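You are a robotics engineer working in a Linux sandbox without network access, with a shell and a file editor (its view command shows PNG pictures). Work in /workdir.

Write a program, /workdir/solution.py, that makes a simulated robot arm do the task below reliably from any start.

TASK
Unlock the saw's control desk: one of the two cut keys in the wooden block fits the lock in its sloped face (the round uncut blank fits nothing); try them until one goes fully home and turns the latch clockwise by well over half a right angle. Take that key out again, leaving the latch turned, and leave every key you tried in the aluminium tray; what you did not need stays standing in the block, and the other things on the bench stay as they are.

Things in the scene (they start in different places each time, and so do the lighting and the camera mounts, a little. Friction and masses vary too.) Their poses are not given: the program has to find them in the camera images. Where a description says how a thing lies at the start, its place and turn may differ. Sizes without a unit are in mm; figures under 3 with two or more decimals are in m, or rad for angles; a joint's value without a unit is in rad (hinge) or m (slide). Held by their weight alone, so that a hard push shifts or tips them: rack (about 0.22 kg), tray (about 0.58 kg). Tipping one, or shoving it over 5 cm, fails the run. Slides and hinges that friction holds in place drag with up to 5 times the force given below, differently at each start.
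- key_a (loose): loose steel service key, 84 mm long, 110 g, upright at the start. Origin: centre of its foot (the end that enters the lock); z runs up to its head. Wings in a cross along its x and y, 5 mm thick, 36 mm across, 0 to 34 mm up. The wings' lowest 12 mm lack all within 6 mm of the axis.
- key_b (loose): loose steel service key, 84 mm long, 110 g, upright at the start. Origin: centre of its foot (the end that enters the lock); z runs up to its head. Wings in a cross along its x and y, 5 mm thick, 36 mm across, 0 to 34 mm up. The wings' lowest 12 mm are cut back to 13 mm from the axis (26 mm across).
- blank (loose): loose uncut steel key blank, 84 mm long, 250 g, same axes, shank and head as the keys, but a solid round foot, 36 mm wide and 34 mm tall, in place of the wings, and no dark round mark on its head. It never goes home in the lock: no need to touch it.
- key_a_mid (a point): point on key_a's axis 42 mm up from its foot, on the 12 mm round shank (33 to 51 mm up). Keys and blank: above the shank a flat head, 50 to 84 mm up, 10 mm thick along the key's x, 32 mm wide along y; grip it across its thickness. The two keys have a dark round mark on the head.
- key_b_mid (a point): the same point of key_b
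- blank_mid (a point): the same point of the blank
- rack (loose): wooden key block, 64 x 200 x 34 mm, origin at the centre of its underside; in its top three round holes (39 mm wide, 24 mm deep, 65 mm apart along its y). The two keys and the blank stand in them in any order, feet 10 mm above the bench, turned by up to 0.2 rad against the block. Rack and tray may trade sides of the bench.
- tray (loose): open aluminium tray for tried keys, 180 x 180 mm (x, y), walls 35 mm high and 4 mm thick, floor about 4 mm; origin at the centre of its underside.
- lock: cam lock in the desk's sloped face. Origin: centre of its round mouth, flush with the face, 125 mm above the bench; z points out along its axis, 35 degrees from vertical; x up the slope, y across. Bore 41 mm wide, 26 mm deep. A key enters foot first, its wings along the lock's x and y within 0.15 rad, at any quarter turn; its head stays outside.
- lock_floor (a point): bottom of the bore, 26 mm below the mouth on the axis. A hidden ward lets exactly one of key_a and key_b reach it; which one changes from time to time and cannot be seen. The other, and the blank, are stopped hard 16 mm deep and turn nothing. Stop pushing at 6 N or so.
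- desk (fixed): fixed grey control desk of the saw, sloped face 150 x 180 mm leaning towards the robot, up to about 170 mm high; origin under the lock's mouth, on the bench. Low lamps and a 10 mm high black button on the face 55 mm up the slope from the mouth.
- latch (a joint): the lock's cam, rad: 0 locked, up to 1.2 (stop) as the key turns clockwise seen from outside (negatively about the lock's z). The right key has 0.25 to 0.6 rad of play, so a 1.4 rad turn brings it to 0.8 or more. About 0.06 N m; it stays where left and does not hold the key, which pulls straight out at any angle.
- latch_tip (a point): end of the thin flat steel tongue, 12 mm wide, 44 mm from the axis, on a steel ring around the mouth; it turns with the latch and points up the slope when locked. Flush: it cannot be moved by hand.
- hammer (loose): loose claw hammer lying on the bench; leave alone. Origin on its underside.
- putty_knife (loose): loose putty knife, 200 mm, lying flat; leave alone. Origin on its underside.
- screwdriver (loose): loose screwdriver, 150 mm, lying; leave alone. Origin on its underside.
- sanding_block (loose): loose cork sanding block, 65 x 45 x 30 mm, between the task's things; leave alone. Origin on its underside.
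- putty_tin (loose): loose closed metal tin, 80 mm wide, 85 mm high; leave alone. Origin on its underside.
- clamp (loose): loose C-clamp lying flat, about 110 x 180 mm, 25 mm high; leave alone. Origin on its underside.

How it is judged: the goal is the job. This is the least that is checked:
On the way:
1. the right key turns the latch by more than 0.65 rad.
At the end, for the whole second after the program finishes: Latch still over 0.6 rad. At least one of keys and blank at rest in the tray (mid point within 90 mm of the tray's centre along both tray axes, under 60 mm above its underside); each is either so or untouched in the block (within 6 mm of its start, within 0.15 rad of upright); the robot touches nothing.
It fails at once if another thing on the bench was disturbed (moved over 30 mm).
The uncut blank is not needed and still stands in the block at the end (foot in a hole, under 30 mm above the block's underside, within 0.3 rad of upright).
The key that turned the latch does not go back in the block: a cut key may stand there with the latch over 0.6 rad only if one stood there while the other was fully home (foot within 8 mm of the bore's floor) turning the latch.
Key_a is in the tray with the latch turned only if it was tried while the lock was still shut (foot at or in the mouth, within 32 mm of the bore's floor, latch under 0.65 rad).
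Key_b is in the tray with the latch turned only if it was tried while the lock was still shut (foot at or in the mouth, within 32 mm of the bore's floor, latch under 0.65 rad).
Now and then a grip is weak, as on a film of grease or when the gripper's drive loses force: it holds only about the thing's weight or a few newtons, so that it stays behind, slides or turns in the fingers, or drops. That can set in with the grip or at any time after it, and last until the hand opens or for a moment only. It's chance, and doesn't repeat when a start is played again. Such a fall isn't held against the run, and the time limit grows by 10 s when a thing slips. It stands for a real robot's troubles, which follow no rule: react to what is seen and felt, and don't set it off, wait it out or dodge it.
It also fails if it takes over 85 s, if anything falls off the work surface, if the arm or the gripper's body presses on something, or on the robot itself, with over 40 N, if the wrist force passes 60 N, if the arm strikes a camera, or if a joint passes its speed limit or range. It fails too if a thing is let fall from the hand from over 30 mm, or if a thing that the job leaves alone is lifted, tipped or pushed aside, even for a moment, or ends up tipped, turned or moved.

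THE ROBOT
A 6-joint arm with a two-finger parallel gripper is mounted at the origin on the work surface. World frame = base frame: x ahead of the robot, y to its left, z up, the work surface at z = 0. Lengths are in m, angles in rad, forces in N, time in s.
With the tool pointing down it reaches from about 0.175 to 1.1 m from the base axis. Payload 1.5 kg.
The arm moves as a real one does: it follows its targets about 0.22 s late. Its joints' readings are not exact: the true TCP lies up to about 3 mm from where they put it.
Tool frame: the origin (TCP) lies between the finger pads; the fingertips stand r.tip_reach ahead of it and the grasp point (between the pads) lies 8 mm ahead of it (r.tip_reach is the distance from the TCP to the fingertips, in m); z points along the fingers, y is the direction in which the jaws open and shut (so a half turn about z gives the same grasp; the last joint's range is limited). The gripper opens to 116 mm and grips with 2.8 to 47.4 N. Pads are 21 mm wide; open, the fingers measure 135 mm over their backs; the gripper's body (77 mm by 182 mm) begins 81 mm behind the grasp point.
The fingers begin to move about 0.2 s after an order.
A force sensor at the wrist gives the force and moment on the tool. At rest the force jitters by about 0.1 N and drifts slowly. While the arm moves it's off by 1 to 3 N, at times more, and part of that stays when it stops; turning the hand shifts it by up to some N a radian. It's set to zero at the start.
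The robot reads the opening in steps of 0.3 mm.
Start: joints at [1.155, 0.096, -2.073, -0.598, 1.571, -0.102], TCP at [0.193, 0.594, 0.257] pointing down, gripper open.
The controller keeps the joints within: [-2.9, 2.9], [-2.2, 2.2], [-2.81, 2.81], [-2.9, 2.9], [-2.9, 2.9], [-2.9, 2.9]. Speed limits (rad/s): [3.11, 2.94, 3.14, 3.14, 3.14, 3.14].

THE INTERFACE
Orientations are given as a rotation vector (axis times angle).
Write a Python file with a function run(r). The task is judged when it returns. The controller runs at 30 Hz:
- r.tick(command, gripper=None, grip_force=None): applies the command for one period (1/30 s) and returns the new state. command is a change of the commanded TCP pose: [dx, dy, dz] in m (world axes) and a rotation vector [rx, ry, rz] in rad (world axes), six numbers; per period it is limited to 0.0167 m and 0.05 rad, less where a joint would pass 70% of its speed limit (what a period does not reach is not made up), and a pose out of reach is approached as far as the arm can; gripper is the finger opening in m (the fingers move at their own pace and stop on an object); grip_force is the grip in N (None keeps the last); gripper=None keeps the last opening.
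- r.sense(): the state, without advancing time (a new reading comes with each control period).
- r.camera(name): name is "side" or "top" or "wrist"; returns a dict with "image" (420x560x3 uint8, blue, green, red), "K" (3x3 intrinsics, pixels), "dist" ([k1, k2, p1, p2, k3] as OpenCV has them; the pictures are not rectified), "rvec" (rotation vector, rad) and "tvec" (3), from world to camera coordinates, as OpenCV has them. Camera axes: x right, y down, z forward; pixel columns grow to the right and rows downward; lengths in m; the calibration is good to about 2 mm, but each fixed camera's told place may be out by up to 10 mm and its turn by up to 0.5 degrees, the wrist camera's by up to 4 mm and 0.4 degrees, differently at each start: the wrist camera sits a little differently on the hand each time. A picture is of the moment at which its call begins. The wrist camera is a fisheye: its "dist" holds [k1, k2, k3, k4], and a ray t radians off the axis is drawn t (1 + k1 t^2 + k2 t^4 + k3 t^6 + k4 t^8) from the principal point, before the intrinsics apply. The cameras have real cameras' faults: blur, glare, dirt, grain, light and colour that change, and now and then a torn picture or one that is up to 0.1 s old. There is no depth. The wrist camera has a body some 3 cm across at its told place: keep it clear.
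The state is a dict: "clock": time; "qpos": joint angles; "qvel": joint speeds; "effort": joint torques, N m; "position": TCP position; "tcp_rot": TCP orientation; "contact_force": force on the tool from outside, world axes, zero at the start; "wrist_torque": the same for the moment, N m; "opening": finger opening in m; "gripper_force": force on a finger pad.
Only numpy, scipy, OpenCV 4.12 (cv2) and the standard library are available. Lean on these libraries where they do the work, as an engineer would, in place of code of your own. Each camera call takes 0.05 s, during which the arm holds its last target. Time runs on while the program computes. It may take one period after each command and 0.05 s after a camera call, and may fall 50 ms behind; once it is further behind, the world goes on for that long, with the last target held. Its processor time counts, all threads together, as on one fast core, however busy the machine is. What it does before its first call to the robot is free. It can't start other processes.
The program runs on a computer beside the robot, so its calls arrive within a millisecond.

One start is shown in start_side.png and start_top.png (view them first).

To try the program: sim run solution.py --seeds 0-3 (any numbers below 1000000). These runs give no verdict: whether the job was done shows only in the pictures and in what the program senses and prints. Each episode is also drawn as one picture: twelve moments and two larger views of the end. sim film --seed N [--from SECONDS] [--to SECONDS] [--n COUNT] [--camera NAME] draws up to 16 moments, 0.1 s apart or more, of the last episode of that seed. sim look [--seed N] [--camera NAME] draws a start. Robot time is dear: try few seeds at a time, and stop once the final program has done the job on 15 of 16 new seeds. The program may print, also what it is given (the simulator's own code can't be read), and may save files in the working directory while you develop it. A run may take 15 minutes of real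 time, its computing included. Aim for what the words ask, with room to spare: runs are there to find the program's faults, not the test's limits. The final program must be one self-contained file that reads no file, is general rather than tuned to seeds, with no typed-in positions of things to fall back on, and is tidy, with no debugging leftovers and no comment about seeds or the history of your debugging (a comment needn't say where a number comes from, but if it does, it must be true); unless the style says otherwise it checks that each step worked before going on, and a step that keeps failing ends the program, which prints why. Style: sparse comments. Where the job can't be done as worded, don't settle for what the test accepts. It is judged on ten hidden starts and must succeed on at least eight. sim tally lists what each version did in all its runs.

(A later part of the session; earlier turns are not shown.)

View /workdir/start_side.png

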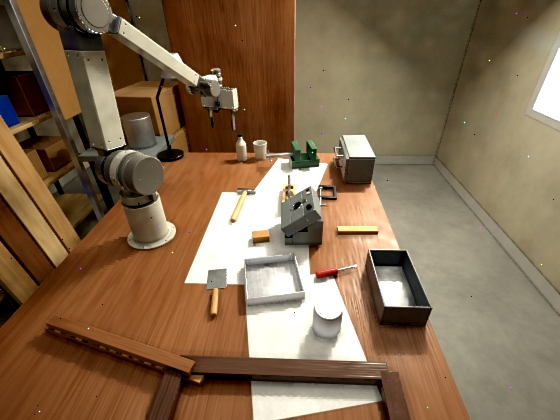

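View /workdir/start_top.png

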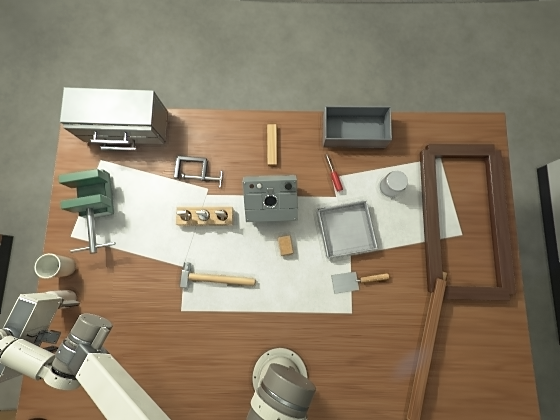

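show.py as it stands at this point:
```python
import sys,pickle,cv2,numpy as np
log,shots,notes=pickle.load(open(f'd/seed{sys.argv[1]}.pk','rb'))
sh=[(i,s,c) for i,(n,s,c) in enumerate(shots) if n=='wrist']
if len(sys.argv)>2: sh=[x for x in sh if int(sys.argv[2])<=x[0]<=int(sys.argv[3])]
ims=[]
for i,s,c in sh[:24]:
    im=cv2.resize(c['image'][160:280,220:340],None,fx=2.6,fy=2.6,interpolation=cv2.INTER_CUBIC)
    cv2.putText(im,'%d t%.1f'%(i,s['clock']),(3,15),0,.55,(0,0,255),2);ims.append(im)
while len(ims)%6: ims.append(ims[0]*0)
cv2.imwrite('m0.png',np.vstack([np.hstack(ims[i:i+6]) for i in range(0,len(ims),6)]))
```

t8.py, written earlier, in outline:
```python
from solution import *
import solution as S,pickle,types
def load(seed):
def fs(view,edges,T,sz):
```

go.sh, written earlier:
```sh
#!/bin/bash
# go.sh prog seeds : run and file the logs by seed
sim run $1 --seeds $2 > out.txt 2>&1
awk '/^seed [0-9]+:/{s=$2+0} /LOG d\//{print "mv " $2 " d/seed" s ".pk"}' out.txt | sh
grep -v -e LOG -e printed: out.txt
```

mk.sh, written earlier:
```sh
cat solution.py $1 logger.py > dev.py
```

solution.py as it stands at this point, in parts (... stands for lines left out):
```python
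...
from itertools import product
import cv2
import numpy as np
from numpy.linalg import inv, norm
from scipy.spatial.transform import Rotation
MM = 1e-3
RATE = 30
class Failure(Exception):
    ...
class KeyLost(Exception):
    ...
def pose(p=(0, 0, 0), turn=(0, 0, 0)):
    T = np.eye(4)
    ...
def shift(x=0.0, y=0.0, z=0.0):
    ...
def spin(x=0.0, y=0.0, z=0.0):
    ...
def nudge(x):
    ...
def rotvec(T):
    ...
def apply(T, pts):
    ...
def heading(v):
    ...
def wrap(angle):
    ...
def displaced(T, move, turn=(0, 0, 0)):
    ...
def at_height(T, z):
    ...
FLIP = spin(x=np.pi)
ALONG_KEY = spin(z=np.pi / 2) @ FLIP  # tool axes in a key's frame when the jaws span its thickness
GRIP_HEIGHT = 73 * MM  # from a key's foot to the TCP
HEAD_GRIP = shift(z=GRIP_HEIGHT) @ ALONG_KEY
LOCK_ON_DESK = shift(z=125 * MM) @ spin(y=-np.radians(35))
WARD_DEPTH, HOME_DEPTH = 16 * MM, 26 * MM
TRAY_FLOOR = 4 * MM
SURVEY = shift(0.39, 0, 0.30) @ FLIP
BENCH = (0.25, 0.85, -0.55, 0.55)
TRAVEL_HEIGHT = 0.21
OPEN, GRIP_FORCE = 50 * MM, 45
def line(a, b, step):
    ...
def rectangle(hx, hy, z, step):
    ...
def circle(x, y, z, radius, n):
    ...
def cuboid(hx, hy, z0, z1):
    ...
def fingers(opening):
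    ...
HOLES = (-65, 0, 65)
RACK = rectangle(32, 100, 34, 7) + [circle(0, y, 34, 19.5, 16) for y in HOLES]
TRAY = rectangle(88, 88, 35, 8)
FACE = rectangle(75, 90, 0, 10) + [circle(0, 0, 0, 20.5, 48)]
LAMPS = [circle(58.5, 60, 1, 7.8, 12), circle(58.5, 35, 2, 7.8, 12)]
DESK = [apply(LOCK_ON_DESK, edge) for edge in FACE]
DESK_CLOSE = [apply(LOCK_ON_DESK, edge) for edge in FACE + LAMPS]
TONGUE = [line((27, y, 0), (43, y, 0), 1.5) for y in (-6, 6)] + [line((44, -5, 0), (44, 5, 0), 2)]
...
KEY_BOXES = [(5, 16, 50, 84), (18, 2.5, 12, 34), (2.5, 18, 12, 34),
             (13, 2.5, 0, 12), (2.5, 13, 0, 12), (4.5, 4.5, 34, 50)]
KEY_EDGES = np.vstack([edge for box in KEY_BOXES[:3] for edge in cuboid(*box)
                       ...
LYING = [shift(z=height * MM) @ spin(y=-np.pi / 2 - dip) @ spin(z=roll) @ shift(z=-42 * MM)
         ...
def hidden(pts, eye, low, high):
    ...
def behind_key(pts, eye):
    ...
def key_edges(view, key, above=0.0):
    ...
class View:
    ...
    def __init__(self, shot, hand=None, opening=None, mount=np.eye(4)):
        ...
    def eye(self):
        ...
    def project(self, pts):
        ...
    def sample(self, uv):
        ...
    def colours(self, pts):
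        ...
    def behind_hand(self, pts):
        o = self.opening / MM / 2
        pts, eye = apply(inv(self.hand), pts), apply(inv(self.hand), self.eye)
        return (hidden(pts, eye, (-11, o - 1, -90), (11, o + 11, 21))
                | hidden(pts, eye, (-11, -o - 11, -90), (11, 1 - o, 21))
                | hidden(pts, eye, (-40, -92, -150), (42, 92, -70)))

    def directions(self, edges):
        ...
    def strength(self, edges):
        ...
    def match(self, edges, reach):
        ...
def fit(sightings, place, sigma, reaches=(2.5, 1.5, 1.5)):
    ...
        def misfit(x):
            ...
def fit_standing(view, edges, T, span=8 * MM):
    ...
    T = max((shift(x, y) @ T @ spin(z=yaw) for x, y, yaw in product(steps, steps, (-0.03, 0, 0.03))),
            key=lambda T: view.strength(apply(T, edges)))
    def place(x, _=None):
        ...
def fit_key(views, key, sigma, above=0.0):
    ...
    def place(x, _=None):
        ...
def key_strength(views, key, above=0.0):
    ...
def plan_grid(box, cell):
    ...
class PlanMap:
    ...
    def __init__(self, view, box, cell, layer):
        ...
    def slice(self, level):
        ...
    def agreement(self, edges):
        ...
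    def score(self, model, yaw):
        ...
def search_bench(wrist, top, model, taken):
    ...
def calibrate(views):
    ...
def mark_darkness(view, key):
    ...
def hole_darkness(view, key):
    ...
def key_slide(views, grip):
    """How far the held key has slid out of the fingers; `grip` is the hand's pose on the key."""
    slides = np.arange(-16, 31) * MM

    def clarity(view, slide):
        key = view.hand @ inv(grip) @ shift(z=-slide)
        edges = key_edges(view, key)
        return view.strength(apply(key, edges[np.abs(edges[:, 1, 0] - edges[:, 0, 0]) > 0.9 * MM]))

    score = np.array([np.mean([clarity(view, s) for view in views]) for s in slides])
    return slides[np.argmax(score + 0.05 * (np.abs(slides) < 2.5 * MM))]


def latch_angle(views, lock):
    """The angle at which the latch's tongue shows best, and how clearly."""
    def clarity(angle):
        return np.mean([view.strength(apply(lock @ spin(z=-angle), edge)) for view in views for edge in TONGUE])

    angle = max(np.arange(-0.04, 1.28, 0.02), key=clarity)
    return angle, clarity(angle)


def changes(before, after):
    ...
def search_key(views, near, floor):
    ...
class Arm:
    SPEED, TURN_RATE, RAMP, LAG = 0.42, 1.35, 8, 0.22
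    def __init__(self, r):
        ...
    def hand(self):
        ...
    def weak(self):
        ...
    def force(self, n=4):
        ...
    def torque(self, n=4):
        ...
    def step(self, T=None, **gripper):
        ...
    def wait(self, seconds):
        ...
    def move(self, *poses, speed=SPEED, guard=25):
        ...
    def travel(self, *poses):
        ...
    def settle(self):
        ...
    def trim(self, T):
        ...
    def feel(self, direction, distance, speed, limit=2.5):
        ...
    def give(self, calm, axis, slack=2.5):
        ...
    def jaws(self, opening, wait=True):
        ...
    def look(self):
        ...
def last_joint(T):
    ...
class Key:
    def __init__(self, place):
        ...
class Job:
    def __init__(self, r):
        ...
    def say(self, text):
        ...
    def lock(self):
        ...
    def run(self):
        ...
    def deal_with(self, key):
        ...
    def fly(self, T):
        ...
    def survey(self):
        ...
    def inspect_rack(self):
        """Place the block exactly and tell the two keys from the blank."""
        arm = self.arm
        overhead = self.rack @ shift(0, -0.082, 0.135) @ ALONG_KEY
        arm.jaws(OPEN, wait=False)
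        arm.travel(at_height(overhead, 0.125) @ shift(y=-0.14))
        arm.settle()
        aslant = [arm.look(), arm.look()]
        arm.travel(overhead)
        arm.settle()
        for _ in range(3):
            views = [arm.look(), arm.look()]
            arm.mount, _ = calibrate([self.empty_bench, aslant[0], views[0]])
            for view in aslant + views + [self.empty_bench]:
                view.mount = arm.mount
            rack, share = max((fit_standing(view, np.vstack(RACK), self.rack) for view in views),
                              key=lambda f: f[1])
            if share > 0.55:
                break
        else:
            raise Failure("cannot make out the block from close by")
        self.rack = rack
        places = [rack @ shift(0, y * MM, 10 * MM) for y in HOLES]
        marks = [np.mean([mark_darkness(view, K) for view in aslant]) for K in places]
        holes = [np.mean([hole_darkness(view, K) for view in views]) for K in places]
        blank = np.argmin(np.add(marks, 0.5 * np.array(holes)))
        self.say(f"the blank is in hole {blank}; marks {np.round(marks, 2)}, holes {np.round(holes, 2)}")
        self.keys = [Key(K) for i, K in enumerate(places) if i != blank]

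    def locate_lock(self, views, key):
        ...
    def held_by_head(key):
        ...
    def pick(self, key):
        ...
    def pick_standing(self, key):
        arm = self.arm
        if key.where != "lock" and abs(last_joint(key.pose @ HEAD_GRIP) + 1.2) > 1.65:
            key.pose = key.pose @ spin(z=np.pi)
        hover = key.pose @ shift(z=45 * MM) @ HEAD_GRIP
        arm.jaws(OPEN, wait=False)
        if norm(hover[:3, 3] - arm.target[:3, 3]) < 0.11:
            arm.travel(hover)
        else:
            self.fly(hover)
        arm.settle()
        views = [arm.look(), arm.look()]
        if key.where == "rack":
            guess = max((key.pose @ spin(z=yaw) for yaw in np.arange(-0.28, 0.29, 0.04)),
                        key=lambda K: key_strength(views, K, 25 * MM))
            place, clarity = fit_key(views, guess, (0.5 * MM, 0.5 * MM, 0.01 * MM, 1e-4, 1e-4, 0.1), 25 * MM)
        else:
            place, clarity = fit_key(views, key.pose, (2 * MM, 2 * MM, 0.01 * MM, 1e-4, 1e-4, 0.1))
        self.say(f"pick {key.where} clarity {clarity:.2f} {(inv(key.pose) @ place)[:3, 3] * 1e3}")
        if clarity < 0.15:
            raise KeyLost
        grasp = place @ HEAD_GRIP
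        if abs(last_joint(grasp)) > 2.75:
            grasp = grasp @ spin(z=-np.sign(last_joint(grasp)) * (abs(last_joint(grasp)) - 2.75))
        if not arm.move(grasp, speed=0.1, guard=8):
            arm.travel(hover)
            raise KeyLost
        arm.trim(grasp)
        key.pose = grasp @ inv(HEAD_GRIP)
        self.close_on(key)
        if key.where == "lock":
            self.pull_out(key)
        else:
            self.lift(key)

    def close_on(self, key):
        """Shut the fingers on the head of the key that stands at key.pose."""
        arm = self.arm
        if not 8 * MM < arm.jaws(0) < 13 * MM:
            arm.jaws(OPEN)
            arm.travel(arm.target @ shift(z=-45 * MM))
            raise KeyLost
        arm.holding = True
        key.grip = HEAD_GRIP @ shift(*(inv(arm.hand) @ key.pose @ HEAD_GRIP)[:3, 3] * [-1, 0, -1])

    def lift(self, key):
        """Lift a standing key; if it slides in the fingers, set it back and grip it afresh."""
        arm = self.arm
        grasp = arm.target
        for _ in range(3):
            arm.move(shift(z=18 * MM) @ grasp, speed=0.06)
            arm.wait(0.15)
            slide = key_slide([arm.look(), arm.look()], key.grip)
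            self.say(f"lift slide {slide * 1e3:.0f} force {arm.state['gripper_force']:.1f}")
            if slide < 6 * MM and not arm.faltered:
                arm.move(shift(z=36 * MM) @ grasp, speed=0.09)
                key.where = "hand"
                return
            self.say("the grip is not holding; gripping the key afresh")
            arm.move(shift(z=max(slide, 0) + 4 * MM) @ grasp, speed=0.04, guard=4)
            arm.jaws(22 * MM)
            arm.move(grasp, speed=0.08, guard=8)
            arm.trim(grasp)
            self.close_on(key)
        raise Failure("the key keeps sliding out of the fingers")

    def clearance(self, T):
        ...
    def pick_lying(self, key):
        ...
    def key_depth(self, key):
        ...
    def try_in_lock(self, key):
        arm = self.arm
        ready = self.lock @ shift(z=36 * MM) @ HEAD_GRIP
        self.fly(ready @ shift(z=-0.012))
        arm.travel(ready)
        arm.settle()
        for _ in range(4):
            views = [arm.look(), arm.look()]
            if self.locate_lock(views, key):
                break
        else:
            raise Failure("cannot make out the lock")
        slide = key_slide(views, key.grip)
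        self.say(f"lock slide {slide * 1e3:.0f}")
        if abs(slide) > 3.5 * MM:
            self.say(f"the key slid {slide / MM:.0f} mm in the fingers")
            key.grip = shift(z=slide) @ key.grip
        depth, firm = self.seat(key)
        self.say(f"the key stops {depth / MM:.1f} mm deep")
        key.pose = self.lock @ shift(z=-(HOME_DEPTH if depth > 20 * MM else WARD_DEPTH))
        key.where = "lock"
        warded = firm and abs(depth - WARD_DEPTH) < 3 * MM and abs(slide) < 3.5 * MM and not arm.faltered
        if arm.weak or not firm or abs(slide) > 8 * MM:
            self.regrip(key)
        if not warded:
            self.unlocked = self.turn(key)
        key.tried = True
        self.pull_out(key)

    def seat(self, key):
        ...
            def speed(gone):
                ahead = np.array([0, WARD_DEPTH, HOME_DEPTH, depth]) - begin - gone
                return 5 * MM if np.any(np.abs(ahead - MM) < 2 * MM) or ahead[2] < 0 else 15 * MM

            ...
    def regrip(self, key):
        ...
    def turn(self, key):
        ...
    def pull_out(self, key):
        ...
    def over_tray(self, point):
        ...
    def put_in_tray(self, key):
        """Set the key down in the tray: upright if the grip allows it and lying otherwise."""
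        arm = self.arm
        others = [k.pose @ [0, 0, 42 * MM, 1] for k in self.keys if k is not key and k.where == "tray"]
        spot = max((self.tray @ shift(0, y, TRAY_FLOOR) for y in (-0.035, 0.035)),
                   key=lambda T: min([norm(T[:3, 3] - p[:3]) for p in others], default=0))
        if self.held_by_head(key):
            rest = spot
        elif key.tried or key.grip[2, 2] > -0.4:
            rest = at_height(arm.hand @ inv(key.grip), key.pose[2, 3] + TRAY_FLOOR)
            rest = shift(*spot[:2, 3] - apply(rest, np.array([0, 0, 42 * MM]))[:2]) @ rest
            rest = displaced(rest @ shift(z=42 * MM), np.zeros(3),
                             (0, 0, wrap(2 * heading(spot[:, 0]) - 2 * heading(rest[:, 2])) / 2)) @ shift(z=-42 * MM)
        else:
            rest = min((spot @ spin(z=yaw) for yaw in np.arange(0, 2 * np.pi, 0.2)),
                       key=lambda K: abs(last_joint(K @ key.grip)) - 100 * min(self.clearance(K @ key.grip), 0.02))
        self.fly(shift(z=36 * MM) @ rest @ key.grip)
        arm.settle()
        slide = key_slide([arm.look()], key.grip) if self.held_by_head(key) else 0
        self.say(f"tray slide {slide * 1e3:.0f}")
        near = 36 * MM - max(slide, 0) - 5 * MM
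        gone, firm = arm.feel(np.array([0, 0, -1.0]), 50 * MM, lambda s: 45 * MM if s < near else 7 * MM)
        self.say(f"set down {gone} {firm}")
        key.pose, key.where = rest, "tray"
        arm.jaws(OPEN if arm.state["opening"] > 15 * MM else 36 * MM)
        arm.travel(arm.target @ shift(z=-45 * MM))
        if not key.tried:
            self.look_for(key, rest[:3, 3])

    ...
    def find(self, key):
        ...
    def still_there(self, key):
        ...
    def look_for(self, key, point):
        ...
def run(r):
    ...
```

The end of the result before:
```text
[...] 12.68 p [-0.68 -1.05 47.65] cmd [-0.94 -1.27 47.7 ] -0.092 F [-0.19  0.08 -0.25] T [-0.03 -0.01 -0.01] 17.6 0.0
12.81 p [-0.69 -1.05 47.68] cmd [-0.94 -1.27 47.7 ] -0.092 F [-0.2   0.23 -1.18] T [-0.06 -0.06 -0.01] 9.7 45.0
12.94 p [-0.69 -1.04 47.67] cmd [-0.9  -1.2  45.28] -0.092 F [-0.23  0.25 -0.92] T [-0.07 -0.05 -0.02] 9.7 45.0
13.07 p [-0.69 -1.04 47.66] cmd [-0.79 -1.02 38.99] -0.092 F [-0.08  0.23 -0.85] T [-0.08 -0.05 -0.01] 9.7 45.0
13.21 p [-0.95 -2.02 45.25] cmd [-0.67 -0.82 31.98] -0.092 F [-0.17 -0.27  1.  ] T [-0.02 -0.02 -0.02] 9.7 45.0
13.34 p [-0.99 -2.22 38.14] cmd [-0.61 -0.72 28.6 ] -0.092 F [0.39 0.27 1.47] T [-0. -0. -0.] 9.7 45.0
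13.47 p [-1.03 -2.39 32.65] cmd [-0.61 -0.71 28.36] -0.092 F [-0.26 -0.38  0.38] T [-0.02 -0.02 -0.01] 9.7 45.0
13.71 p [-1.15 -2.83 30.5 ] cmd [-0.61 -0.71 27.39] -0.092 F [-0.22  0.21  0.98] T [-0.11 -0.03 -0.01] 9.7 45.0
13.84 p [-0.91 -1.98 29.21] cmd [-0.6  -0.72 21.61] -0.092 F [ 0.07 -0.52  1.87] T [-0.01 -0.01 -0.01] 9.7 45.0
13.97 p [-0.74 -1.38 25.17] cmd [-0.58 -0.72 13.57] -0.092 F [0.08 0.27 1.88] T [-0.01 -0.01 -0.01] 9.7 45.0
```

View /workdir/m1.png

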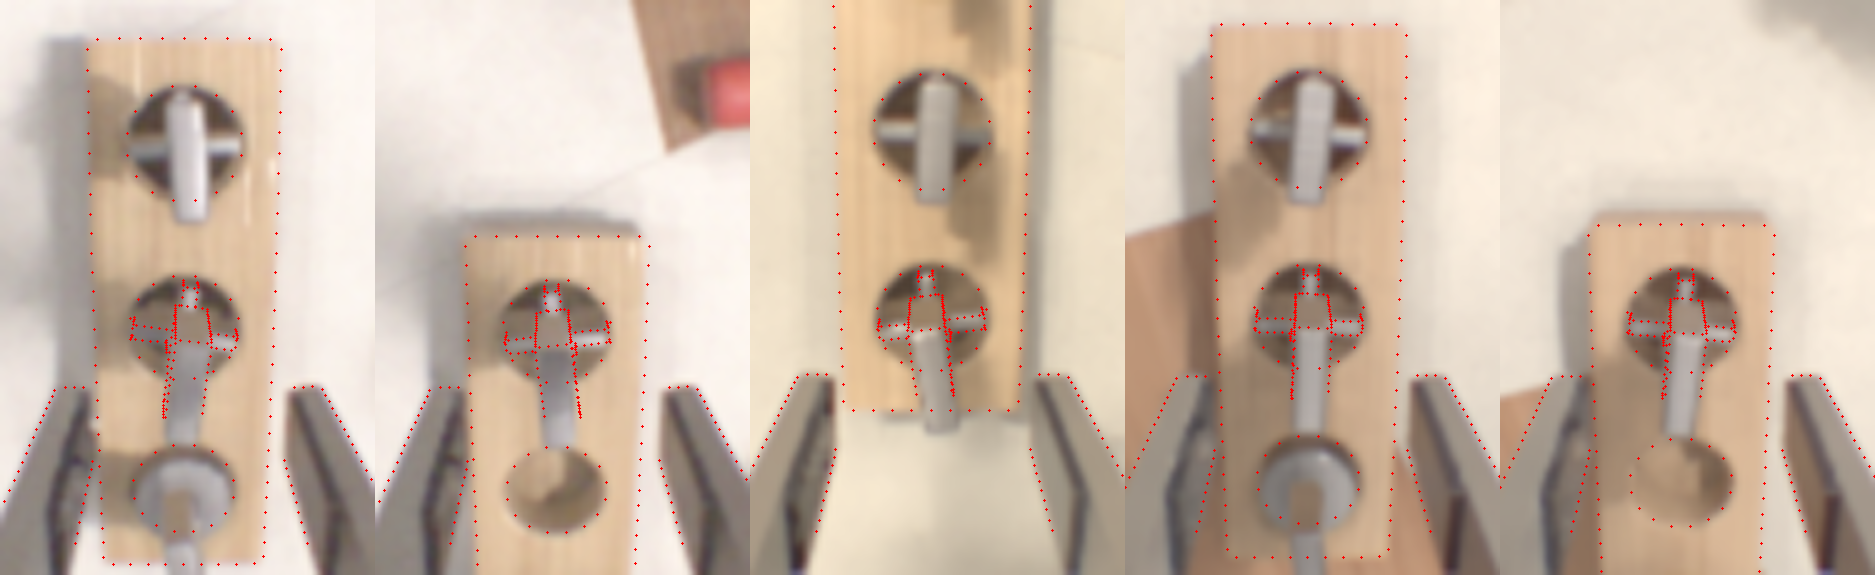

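```bash
cd /workdir; cat > e2.py <<'E'
exec(open('ed.py').read())
rep("                | hidden(pts, eye, (-40, -92, -150), (42, 92, -70)))","""                | hidden(pts, eye, (-13, -92, -112), (13, 92, -73))
                | hidden(pts, eye, (-40, -92, -155), (40, 92, -112)))""")
save()
E
python3 e2.py; cat > t10.py <<'E'
from solution import *
import pickle,time
np.set_printoptions(precision=1,suppress=True,linewidth=220)
for seed,views,grip,t,desk,rack in pickle.load(open('slides.pk','rb')):
    sl=np.arange(-16,31)*MM
    def cl(view,s):
        key=view.hand@inv(grip)@shift(z=-s);ed=key_edges(view,key);ed=ed[np.abs(ed[:,1,0]-ed[:,0,0])>.9*MM];p=ed[:,0];top=p[:,2]>.06
        return [view.strength(apply(key,e)) for e in (ed[top&(p[:,1]<0)],ed[top&(p[:,1]>0)],ed[~top],ed)]
    c=np.mean([[cl(v,s) for s in sl] for v in views],0)
    o=c[:,:3].mean(1);i=o.argmax()
    print(seed,'%.1f'%t,'lock' if (views[0].hand)[2,2]>-.9 else '    ',sl[c.argmax(0)]*1e3,c.max(0)*100,'s %.0f %.2f near0 %.2f'%(sl[i]*1e3,o[i],o[abs(sl)<.0025].max()))
E
python3 t10.py
```

```text
14 10.0      [-14.   2.   7.   7.] [26.  34.9 25.2 20.9] s 1 0.19 near0 0.19
14 13.4      [-2. -4. -5. -3.] [29.5 29.8 20.1 22.2] s -3 0.24 near0 0.23
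14 15.9 lock [ 0. -3. -6. -2.] [50.8 29.2 25.4 23.9] s -1 0.28 near0 0.28
14 33.0      [22.  3.  1.  4.] [49.4 37.6 33.4 32.9] s 4 0.35 near0 0.27
14 41.2      [-15.  -4.  30.  -3.] [45.6 54.1 17.4 21.8] s -2 0.27 near0 0.27
14 43.6 lock [ 0. 28. -1. -1.] [49.7 27.6 24.1 26.9] s -1 0.29 near0 0.29
14 56.0      [ 2. -2.  3.  2.] [36.4 33.8 28.4 27.5] s 2 0.27 near0 0.27
15 10.0      [28.  2. -1. -2.] [27.  28.6 23.2 22.7] s 30 0.23 near0 0.22
15 12.3 lock [ 1. 30. -1.  1.] [50.  42.7 32.4 33.5] s 1 0.35 near0 0.35
15 24.9      [15.  2. -1.  2.] [35.2 27.8 26.5 25. ] s 2 0.26 near0 0.26
16 10.0      [ 1. 30.  0.  1.] [22.8 40.1 31.1 27.9] s 1 0.26 near0 0.26
16 12.5 lock [ 1. 30. -1.  1.] [43.2 33.4 27.8 28.7] s 1 0.31 near0 0.31
16 20.0      [ 1. -3.  1.  1.] [26.7 30.9 35.9 33. ] s 1 0.30 near0 0.30
16 29.2      [ 1.  0. -1.  0.] [58.4 43.4 29.4 35.8] s 0 0.42 near0 0.42
16 31.9 lock [ 0. 30. -1.  0.] [46.8 30.9 38.2 36.4] s 0 0.36 near0 0.36
16 44.7      [ 2. 30. -3. -2.] [51.2 38.1 45.7 36.4] s 2 0.37 near0 0.37
17 9.9      [ 2. 30. 30.  2.] [73.9 30.4 17.1 25.2] s 2 0.36 near0 0.36
17 13.6      [3. 3. 5. 5.] [75.5 40.1 28.9 33.9] s 3 0.43 near0 0.41
17 16.0 lock [2. 4. 5. 5.] [45.1 45.3 35.1 33.8] s 3 0.33 near0 0.33
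17 30.2      [  4. -16.   6.   4.] [77.3 15.6 28.9 34.1] s 4 0.39 near0 0.29
18 10.0      [  0. -16.  -2.   0.] [68.8 28.8 19.2 26.2] s 0 0.33 near0 0.33
18 12.4 lock [  0. -16.  -3.   0.] [57.  24.2 22.7 25.6] s 0 0.31 near0 0.31
18 20.1      [ 0. 30. -4.  0.] [75.4 31.9 24.  30. ] s 0 0.41 near0 0.41
18 29.3      [  1. -15.  -2.   0.] [42.1 37.2 16.2 22.2] s 0 0.28 near0 0.28
18 32.0 lock [ 0. 28. -2. -1.] [54.2 27.  21.8 26.6] s 0 0.31 near0 0.31
18 44.7      [ 0. -3.  0.  0.] [57.9 41.4 27.6 33.4] s 0 0.38 near0 0.38
19 9.8      [-1. -5. -2. -2.] [28.2 41.2 30.5 29.7] s -2 0.29 near0 0.29
19 12.6 lock [-7. 27.  2. -7.] [55.4 18.8 21.7 19.4] s -7 0.26 near0 0.16
19 25.0      [24. -5.  0.  0.] [14.4 37.8 37.3 30. ] s 0 0.24 near0 0.24
20 10.0      [18. 16. 18. 17.] [66.3 74.8 50.4 54.2] s 17 0.62 near0 0.01
20 13.2      [ 1. -1. -2.  0.] [67.2 48.7 32.7 37.7] s 1 0.45 near0 0.45
20 15.6 lock [ 1. -3. -3. -3.] [49.7 38.4 44.4 38.8] s 1 0.36 near0 0.36
20 23.4      [13.  0. -2.  0.] [51.4 57.8 37.2 37.6] s 0 0.40 near0 0.40
20 32.5      [ 2. -1. -1.  1.] [47.3 37.  29.1 29. ] s 2 0.33 near0 0.33
20 35.1 lock [ 2. -3. -3. -3.] [35.1 35.1 36.7 33.7] s -3 0.31 near0 0.30
20 47.8      [12.  0.  2.  1.] [37.8 42.6 32.8 33.3] s 1 0.34 near0 0.34
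21 10.3      [1. 0. 3. 1.] [61.4 36.3 31.  35. ] s 1 0.41 near0 0.41
21 12.8 lock [ 1.  0. -2.  0.] [82.4 32.1 29.2 36.8] s 0 0.46 near0 0.46
21 19.9      [ 1. -7. -4.  0.] [81.  32.5 31.3 31.4] s 1 0.39 near0 0.39
21 28.2      [-1. -7.  3. -1.] [71.6 31.8 21.2 29.1] s -1 0.39 near0 0.39
21 30.6 lock [ 1. -6.  0.  0.] [81.6 27.  32.3 39. ] s 1 0.45 near0 0.45
21 43.0      [ 1. -3.  0.  0.] [69.7 41.3 20.5 30.3] s 1 0.39 near0 0.39
```

```bash
cd /workdir; cat > e3.py <<'E'
exec(open('ed.py').read())
between("    slides = np.arange(-16","def latch_angle",'''    slides = np.arange(-3, 31) * MM

    def clarity(view, slide):
        key = view.hand @ inv(grip) @ shift(z=-slide)
        edges = key_edges(view, key)
        edges = edges[np.abs(edges[:, 1, 0] - edges[:, 0, 0]) > 0.9 * MM]
        top, far = edges[:, 0, 2] > 60 * MM, apply(inv(grip), edges[:, 0])[:, 0] < 0
        return np.mean([view.strength(apply(key, edges[part])) for part in (top & far, top & ~far, ~top)])

    score = np.array([np.mean([clarity(view, s) for view in views]) for s in slides])
    slide = slides[np.argmax(score + 0.07 * (slides < 2.5 * MM))]
    return slide if slide > 4.5 * MM else 0.0


''')
rep("if slide < 6 * MM and not arm.faltered","if not slide and not arm.faltered")
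rep("shift(z=max(slide, 0) + 4 * MM)","shift(z=min(slide, 18 * MM) + 2 * MM)")
rep('''            arm.jaws(22 * MM)
            arm.move(grasp, speed=0.08, guard=8)
            arm.trim(grasp)
''','''            arm.jaws(40 * MM)
            arm.move(grasp, speed=0.08, guard=8)
            arm.settle()
            key.pose = self.sight(key)
            grasp = key.pose @ HEAD_GRIP
            arm.move(grasp)
            arm.trim(grasp)
''')
between('''        views = [arm.look(), arm.look()]
        if key.where == "rack":
            guess''','''        if abs(last_joint(grasp)) > 2.75''','''        grasp = self.sight(key) @ HEAD_GRIP
''')
rep('''    def close_on(self''','''    def sight(self, key):
        """The exact pose of the standing key below the open hand."""
        views = [self.arm.look(), self.arm.look()]
        above = 25 * MM if key.where in ("rack", "lock") else 0
        guess = max((key.pose @ spin(z=yaw) for yaw in np.arange(-0.28, 0.29, 0.04)),
                    key=lambda K: key_strength(views, K, above))
        play = (1 if key.where == "rack" else 2) * MM
        place, clarity = fit_key(views, guess, (play, play, 0.01 * MM, 1e-4, 1e-4, 0.1), above)
        self.say(f"sight {key.where} clarity {clarity:.2f} {np.round((inv(key.pose) @ place)[:3, 3] * 1e3, 1)}")
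        if clarity < 0.18:
            raise KeyLost
        return place

    def close_on(self''')
rep("if abs(slide) > 3.5 * MM:\n","if slide:\n")
rep("abs(slide) < 3.5 * MM and not arm.faltered","not slide and not arm.faltered")
rep("or abs(slide) > 8 * MM","or slide > 8 * MM")
rep("np.abs(ahead - MM) < 2 * MM","np.abs(ahead - 0.2 * MM) < 2 * MM")
rep("36 * MM - max(slide, 0) - 5 * MM","34 * MM - slide")
save()
E
python3 e3.py
cat > fault.py <<'E'

import os as _os
_run0=run
class _F:
    def __init__(s,r):
        s.r=r;s.tip_reach=r.tip_reach;s.n=0;s.t0=None;s.g=None;s.f=45;s.spec=None;s.on=False;s.done=False
        for f in sorted(_os.listdir('faults')):
            try: _os.rename('faults/'+f,'d/used_fault');s.spec=f.split('_');break
            except OSError: pass
        print('FAULT',s.spec)
    def sense(s): return s.r.sense()
    def camera(s,n): return s.r.camera(n)
    def tick(s,c,gripper=None,grip_force=None):
        t=s.r.sense()['clock']
        if gripper is not None:
            s.g=gripper
            if gripper==0: s.n+=1;s.t0=t
            elif s.on: s.on=False;s.done=True
        if s.spec and not s.done and s.g==0 and s.n==int(s.spec[2]) and t>s.t0+float(s.spec[3]):
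            s.on=True
            if s.spec[1]=='drop':
                gripper=0.022 if t<s.t0+float(s.spec[3])+.3 else 0
                if gripper==0:s.done=True
            else: grip_force=2.8
        return s.r.tick(c,gripper,grip_force)
def run(r): _run0(_F(r))
E
mkdir -p faults; touch faults/{a_drop_1_2.5,b_drop_1_3.2,c_drop_1_12.8,d_drop_1_14.6}; sh mk.sh fault.py; ./go.sh dev.py 2-5
```

```text
seed 2: ran (44.76 s, 1.24 s of it while the program computed)
  peaks (forces smoothed over 0.04 s; joint_speed as a share of its limit): {'wrist_N': 8.61, 'joint_speed': 0.61}
    FAULT ['d', 'drop', '1', '14.6']
      6.2 s  the blank is in hole 1; marks [ 0.32 -0.01  0.31], holes [-4.24 -4.78 -4.18]
      7.1 s  sight rack clarity 0.36 [-0.3  0.5 -0. ]
     10.0 s  lift slide 0 force 45.0
     12.4 s  lock slide 0
     17.9 s  the key stops 26.5 mm deep
     21.1 s  turned 1.77 rad, stop felt: True, latch seen at 1.24 rad (0.49)
     23.8 s  the key is not in the fingers
     25.8 s  candidate [ 0.541 -0.208  0.015] 0.143
     28.4 s  look_for 0.39 [ 0.54786167 -0.16942175  0.02619939] [-0.02030938 -0.97382766 -0.22637849]
     34.0 s  lying grip 35.3
     39.7 s  tray slide 0
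     41.6 s  set down 0.0393231811565577 True
     43.5 s  done: the latch is turned and the tried keys are in the tray
seed 3: ran (33.62 s, 0.51 s of it while the program computed)
  peaks (forces smoothed over 0.04 s; joint_speed as a share of its limit): {'wrist_N': 7.65, 'joint_speed': 0.61}
    FAULT ['b', 'drop', '1', '3.2']
      6.1 s  the blank is in hole 0; marks [0.   0.33 0.31], holes [-4.67 -3.83 -4.06]
      7.2 s  sight rack clarity 0.38 [-0.1  0.2 -0. ]
     10.1 s  lift slide 15 force 2.8
     10.1 s  the grip is not holding; gripping the key afresh
     11.9 s  sight rack clarity 0.36 [ 0.2 -0.1 -0. ]
     14.0 s  lift slide 0 force 44.9
     16.4 s  lock slide 0
     22.0 s  the key stops 26.7 mm deep
     25.1 s  turned 1.74 rad, stop felt: True, latch seen at 1.24 rad (0.54)
     28.5 s  tray slide 0
     30.5 s  set down 0.03858748518402433 True
     32.3 s  done: the latch is turned and the tried keys are in the tray
seed 4: ran (18.42 s, 1.21 s of it while the program computed)
  peaks (forces smoothed over 0.04 s; joint_speed as a share of its limit): {'wrist_N': 2.34, 'joint_speed': 0.46}
    FAULT ['a', 'drop', '1', '2.5']
      6.3 s  the blank is in hole 1; marks [ 0.42 -0.01  0.42], holes [-4.06 -4.61 -4.02]
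      7.2 s  sight rack clarity 0.41 [ 0.5  0.9 -0. ]
     10.1 s  lift slide 0 force 45.0
     11.8 s  the key is not in the fingers
     13.8 s  candidate [0.586 0.035 0.015] 0.175
     16.4 s  look_for 0.40 [0.58010015 0.06452292 0.01262195] [ 0.14654804 -0.98911797 -0.01301198]
     16.4 s  stopped: the fallen key lies where the fingers cannot get at it
seed 5: ran (28.98 s, 0.5 s of it while the program computed)
  peaks (forces smoothed over 0.04 s; joint_speed as a share of its limit): {'wrist_N': 22.08, 'joint_speed': 0.65}
    FAULT ['c', 'drop', '1', '12.8']
      6.0 s  the blank is in hole 0; marks [-0.    0.42  0.42], holes [-4.62 -3.87 -4.21]
      7.1 s  sight rack clarity 0.36 [-0.7 -0.1 -0. ]
     10.0 s  lift slide 0 force 45.0
     12.7 s  lock slide 0
     18.1 s  the key stops 26.8 mm deep
     21.2 s  turned 1.74 rad, stop felt: True, latch seen at 1.20 rad (0.46)
     24.9 s  tray slide 0
     26.0 s  set down 0.01356583294637878 True
     27.7 s  done: the latch is turned and the tried keys are in the tray
seed 2 drawn, picture: /workdir/pics/film_40_2.png
seed 3 drawn, picture: /workdir/pics/film_40_3.png
seed 4 drawn, picture: /workdir/pics/film_40_4.png
seed 5 drawn, picture: /workdir/pics/film_40_5.png
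4 run
```

View /workdir/pics/film_40_4.png

```bash
cd /workdir; python3 show.py 2 12 30; cp m0.png m2.png; python3 show.py 5 12 30; cp m0.png m3.png;python3 show.py 4 10 30; python3 -c "
import cv2,numpy as np;cv2.imwrite('m0.png',np.vstack([cv2.imread(f'm{i}.png') for i in (2,3,0)]))
import pickle
sh=pickle.load(open('d/seed4.pk','rb'))[1]
cv2.imwrite('m1.png',np.hstack([cv2.resize(c['image'][60:260,190:370],None,fx=3,fy=3,interpolation=cv2.INTER_CUBIC) for n,s,c in sh[-3:]]))"; sim look --seed 4 --camera side
```

View /workdir/m0.png

View /workdir/m1.png

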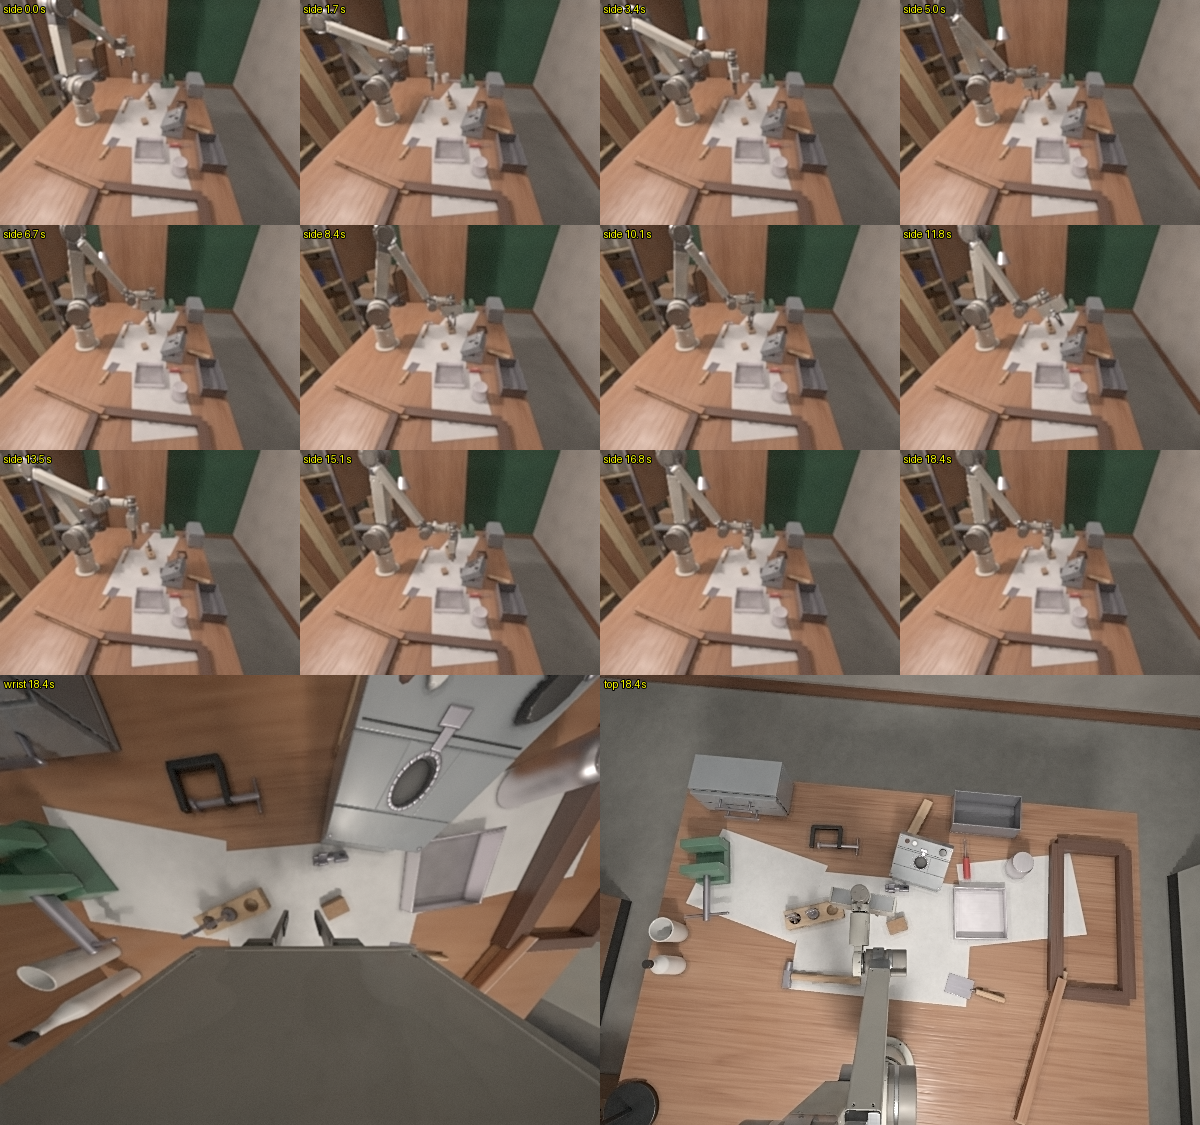

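```text
picture: /workdir/pics/look_28.png
```

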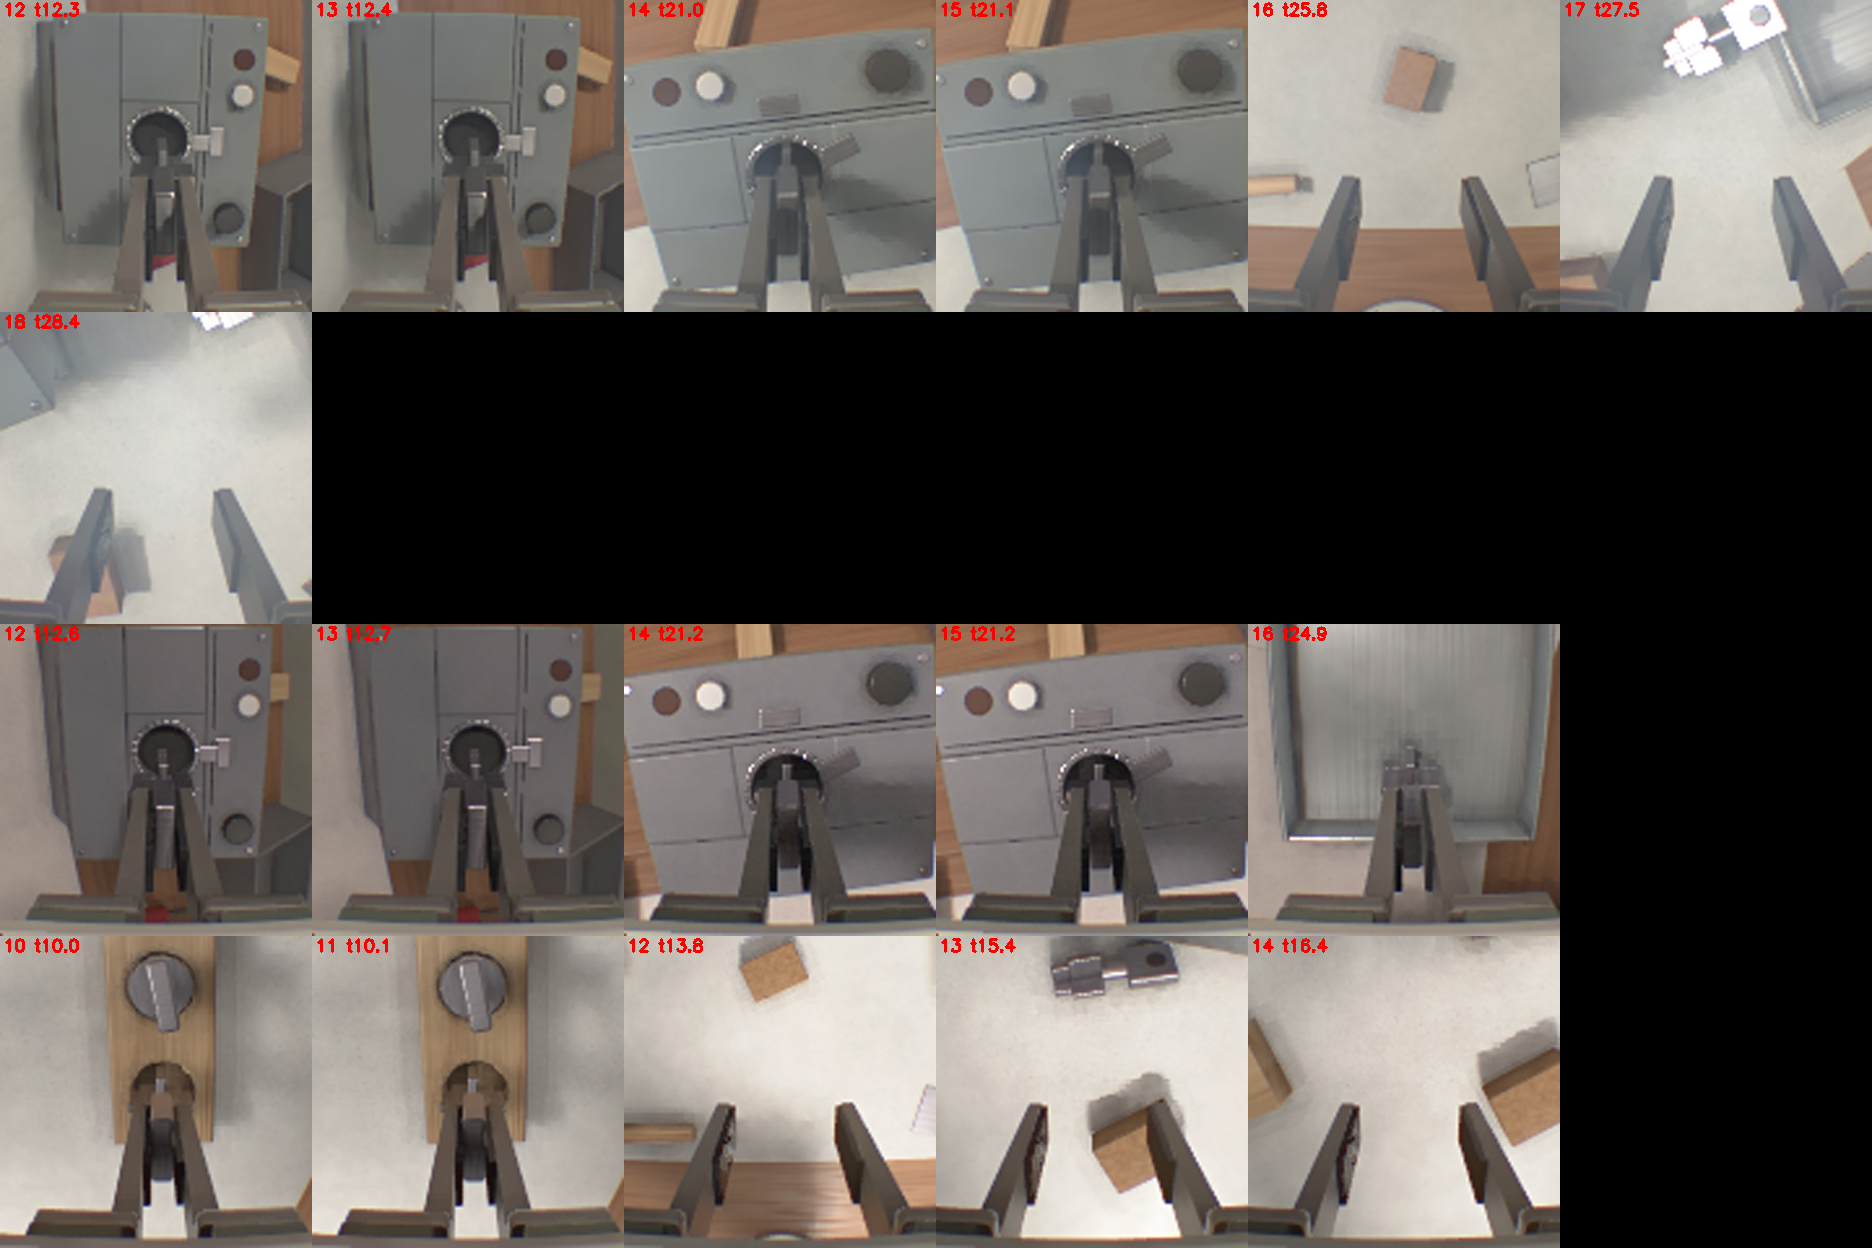

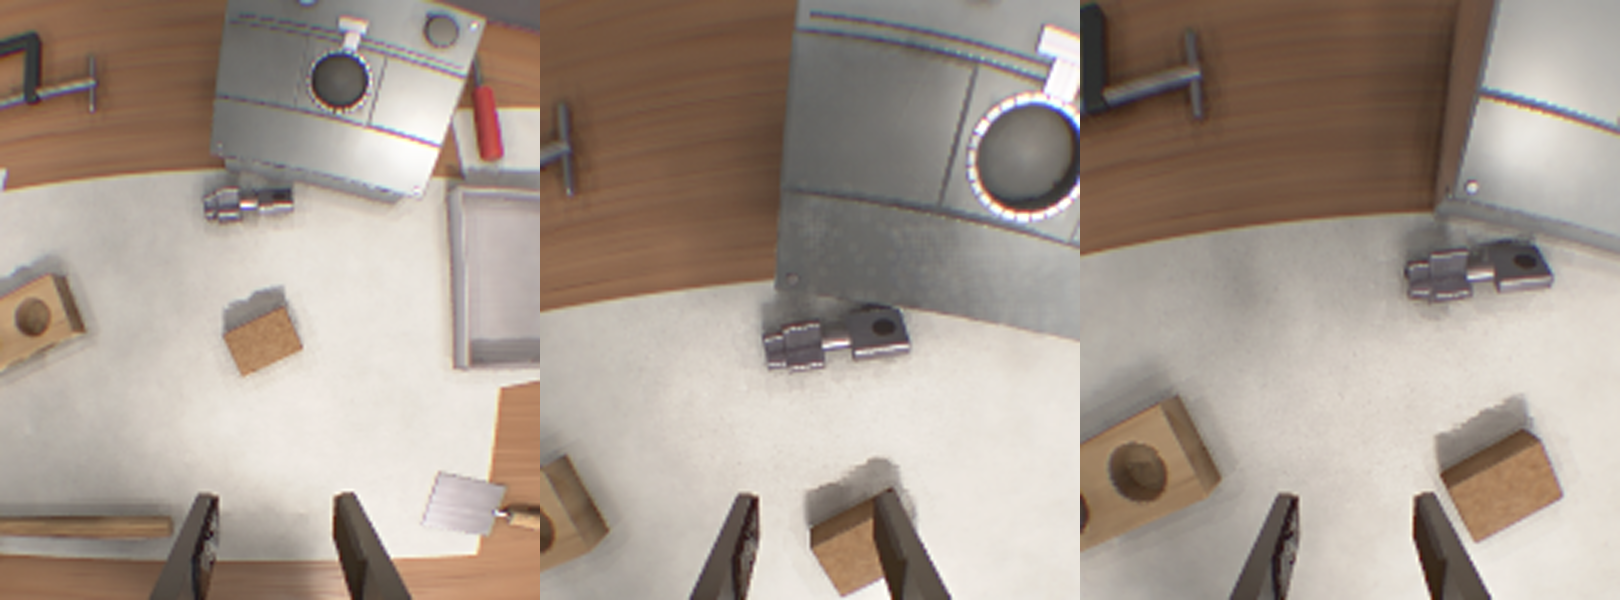

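```bash
cd /workdir; cat > t12.py <<'E'
from t8 import *
np.set_printoptions(precision=0,suppress=True,linewidth=250)
for seed in [2,3,5]+list(range(13,22)):
  log,V,T,(desk,rack,tray)=load(seed)
  for i in range(7,len(V)-1):
    v=V[i];rel=inv(desk@LOCK_ON_DESK)@v.hand
    if abs(rel[2,3]-.109)<.008 and norm(rel[:2,3])<.01 and T[i]-T[i-1]>1:
      desk=fit_standing(v,np.vstack(DESK_CLOSE),desk)[0];L=desk@LOCK_ON_DESK
    if rel[2,3]<.075 and norm(rel[:2,3])<.02 and T[i]-T[i-1]>1:
      c=[np.mean([view.strength(apply(L@spin(z=-a),e)) for view in V[i:i+2] for e in TONGUE]) for a in np.arange(0,1.27,.06)]
      print(seed,'vis',np.array(c)*100)
      tq=[(np.pi/2-heading((inv(L)@pose(s['position'],s['tcp_rot']))[:,0]),s['wrist_torque']@L[:3,2]) for s,c,g in log if T[i]-4<s['clock']<T[i]-.3];tq=np.array(tq)
      print('    tq ',np.array([np.mean(tq[abs(tq[:,0]-a)<.05,1]) if (abs(tq[:,0]-a)<.05).any() else 0 for a in np.arange(0,1.95,.1)])*100)
  if seed in(14,16,18,20,21):
    v=[v for v in V[8:] if abs(v.hand[2,3]-.128)<.005 and v.opening>.04 and norm(v.hand[:2,3]-rack[:2,3])<.1][-1];R=fit_standing(V[5],np.vstack(RACK),rack)[0]
    print('  holes',[int(100*fit_key([v],max((R@shift(0,y*MM,.01)@spin(z=a) for a in(-.2,-.1,0,.1,.2)),key=lambda K:key_strength([v],K,.025)),(MM,MM,.1*MM,.02,.02,.1),.025)[1]) for y in HOLES])
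E
python3 t12.py
```

```text
2 vis [11. 11. 15. 10.  5.  2.  1.  5.  7.  6.  3.  7.  5.  9. 13. 14. 16.  4. 10. 15. 42. 44.]
    tq  [ 0.  1.  3.  6.  9. 29. 28. 28. 28. 29. 28. 29. 28. 28. 28. 28. 27. 16.  0.  0.]
3 vis [14. 16. 14. 12.  6.  2.  6.  4.  6.  8.  9.  8. 10. 16. 14. 21. 22. 10. 13. 27. 36. 53.]
    tq  [-0. -0.  2.  2.  6. 10. 11. 10. 11. 11. 11. 10. 11. 11. 11. 11. 16. 48.  0.  0.]
5 vis [ 5.  2.  3.  2.  2.  2.  1.  5.  6.  8.  5.  7.  6.  9. 15. 16. 12.  7. 15. 26. 46. 33.]
    tq  [-2. -1.  0.  2.  9. 18. 19. 20. 19. 21. 21. 21. 21. 19. 20. 19. 22. 70.  0.  0.]
13 vis [ 5.  4.  3.  4.  3.  2.  1.  0.  6.  6.  5.  6.  2.  8. 11. 15. 18. 10.  7. 13. 21. 37.]
    tq  [-1.  1.  1.  5.  7. 10. 15. 16. 22. 20. 18. 22. 29. 26. 21. 20. 21. 28. 30. 26.]
14 vis [23. 22. 19.  8.  6.  1.  9.  6.  7.  8.  5.  7.  8.  4.  6.  6.  6.  5.  2.  3.  2.  2.]
    tq  [-0.  0.  1.  1.  2.  2.  1.  0.  0.  0.  1.  1.  0.  0.  1.  1.  1.  1.  1.  0.]
14 vis [15. 16. 14.  9.  5.  1.  4.  6.  6.  8.  5. 10.  9.  8. 11. 11. 13.  4.  7. 17. 11. 20.]
    tq  [-0.  0.  2.  3.  7. 11. 10. 11. 11. 11. 11. 10. 11. 11. 10. 11. 15. 48.  0.  0.]
  holes [13, 12, 36]
15 vis [11. 14. 13.  5.  3.  0.  4.  5.  2.  3.  4.  8.  8.  7. 11.  9.  9.  8.  8.  8. 26.  6.]
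    tq  [ 0.  1.  4.  5.  7.  8.  9.  9.  8.  8.  8.  7.  7.  8. 10.  9. 11. 55.  0.  0.]
16 vis [16. 19. 16. 10.  5.  1.  1.  3.  3.  5.  7.  8.  8.  9.  8. 11.  7.  6.  7. 12. 28. 45.]
    tq  [ 1.  1.  3.  5. 10. 18. 19. 19. 18. 18. 18. 18. 18. 17. 17. 17. 18.  7.  0.  0.]
  holes [10, 39, 29]
17 vis [ 2.  1.  3.  4.  1.  1.  2.  4.  5.  6.  6.  6.  2.  8. 10. 14. 15.  8. 13. 17. 34. 39.]
    tq  [ 0.  1.  1.  3.  7. 10. 11. 11. 12. 11. 11. 11. 12. 12. 12. 12. 23. 74.  0.  0.]
18 vis [ 1.  2.  8.  3.  2.  2.  3.  6.  4.  9.  7.  9. 11. 11. 13. 24. 12. 14. 23. 31. 73. 61.]
    tq  [ 2.  2.  4.  5. 11. 30. 30. 29. 29. 29. 29. 28. 27. 27. 26. 26. 26. 74.  0.  0.]
  holes [35, 33, 29]
19 vis [12.  9.  8.  6.  4.  2.  2.  2.  4.  8.  6.  9.  9.  4.  8.  9. 14.  6.  5. 10. 32. 44.]
    tq  [-1.  0.  2.  5.  8. 11. 11. 11. 12. 11. 11. 11. 12. 11. 12. 11. 17. 64.  0.  0.]
20 vis [ 2.  5.  9.  3.  2.  2.  4. 12. 12. 10.  7.  8.  9. 13. 16. 17. 10.  9. 13. 30. 61. 22.]
    tq  [-1. -0. -0.  2.  4. 26. 27. 26. 27. 27. 28. 28. 27. 28. 28. 29. 29. 81.  0.  0.]
  holes [11, 37, 27]
21 vis [19. 17. 11.  7.  6.  1.  6.  6.  3.  5.  6.  6. 10. 15. 18. 18. 23. 15.  9. 20. 35. 45.]
    tq  [ 1.  2.  4.  7.  9. 12. 12. 11. 11. 11. 11. 12. 11. 10. 10. 10. 16. 57.  0.  0.]
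  holes [0, 10, 42]
```

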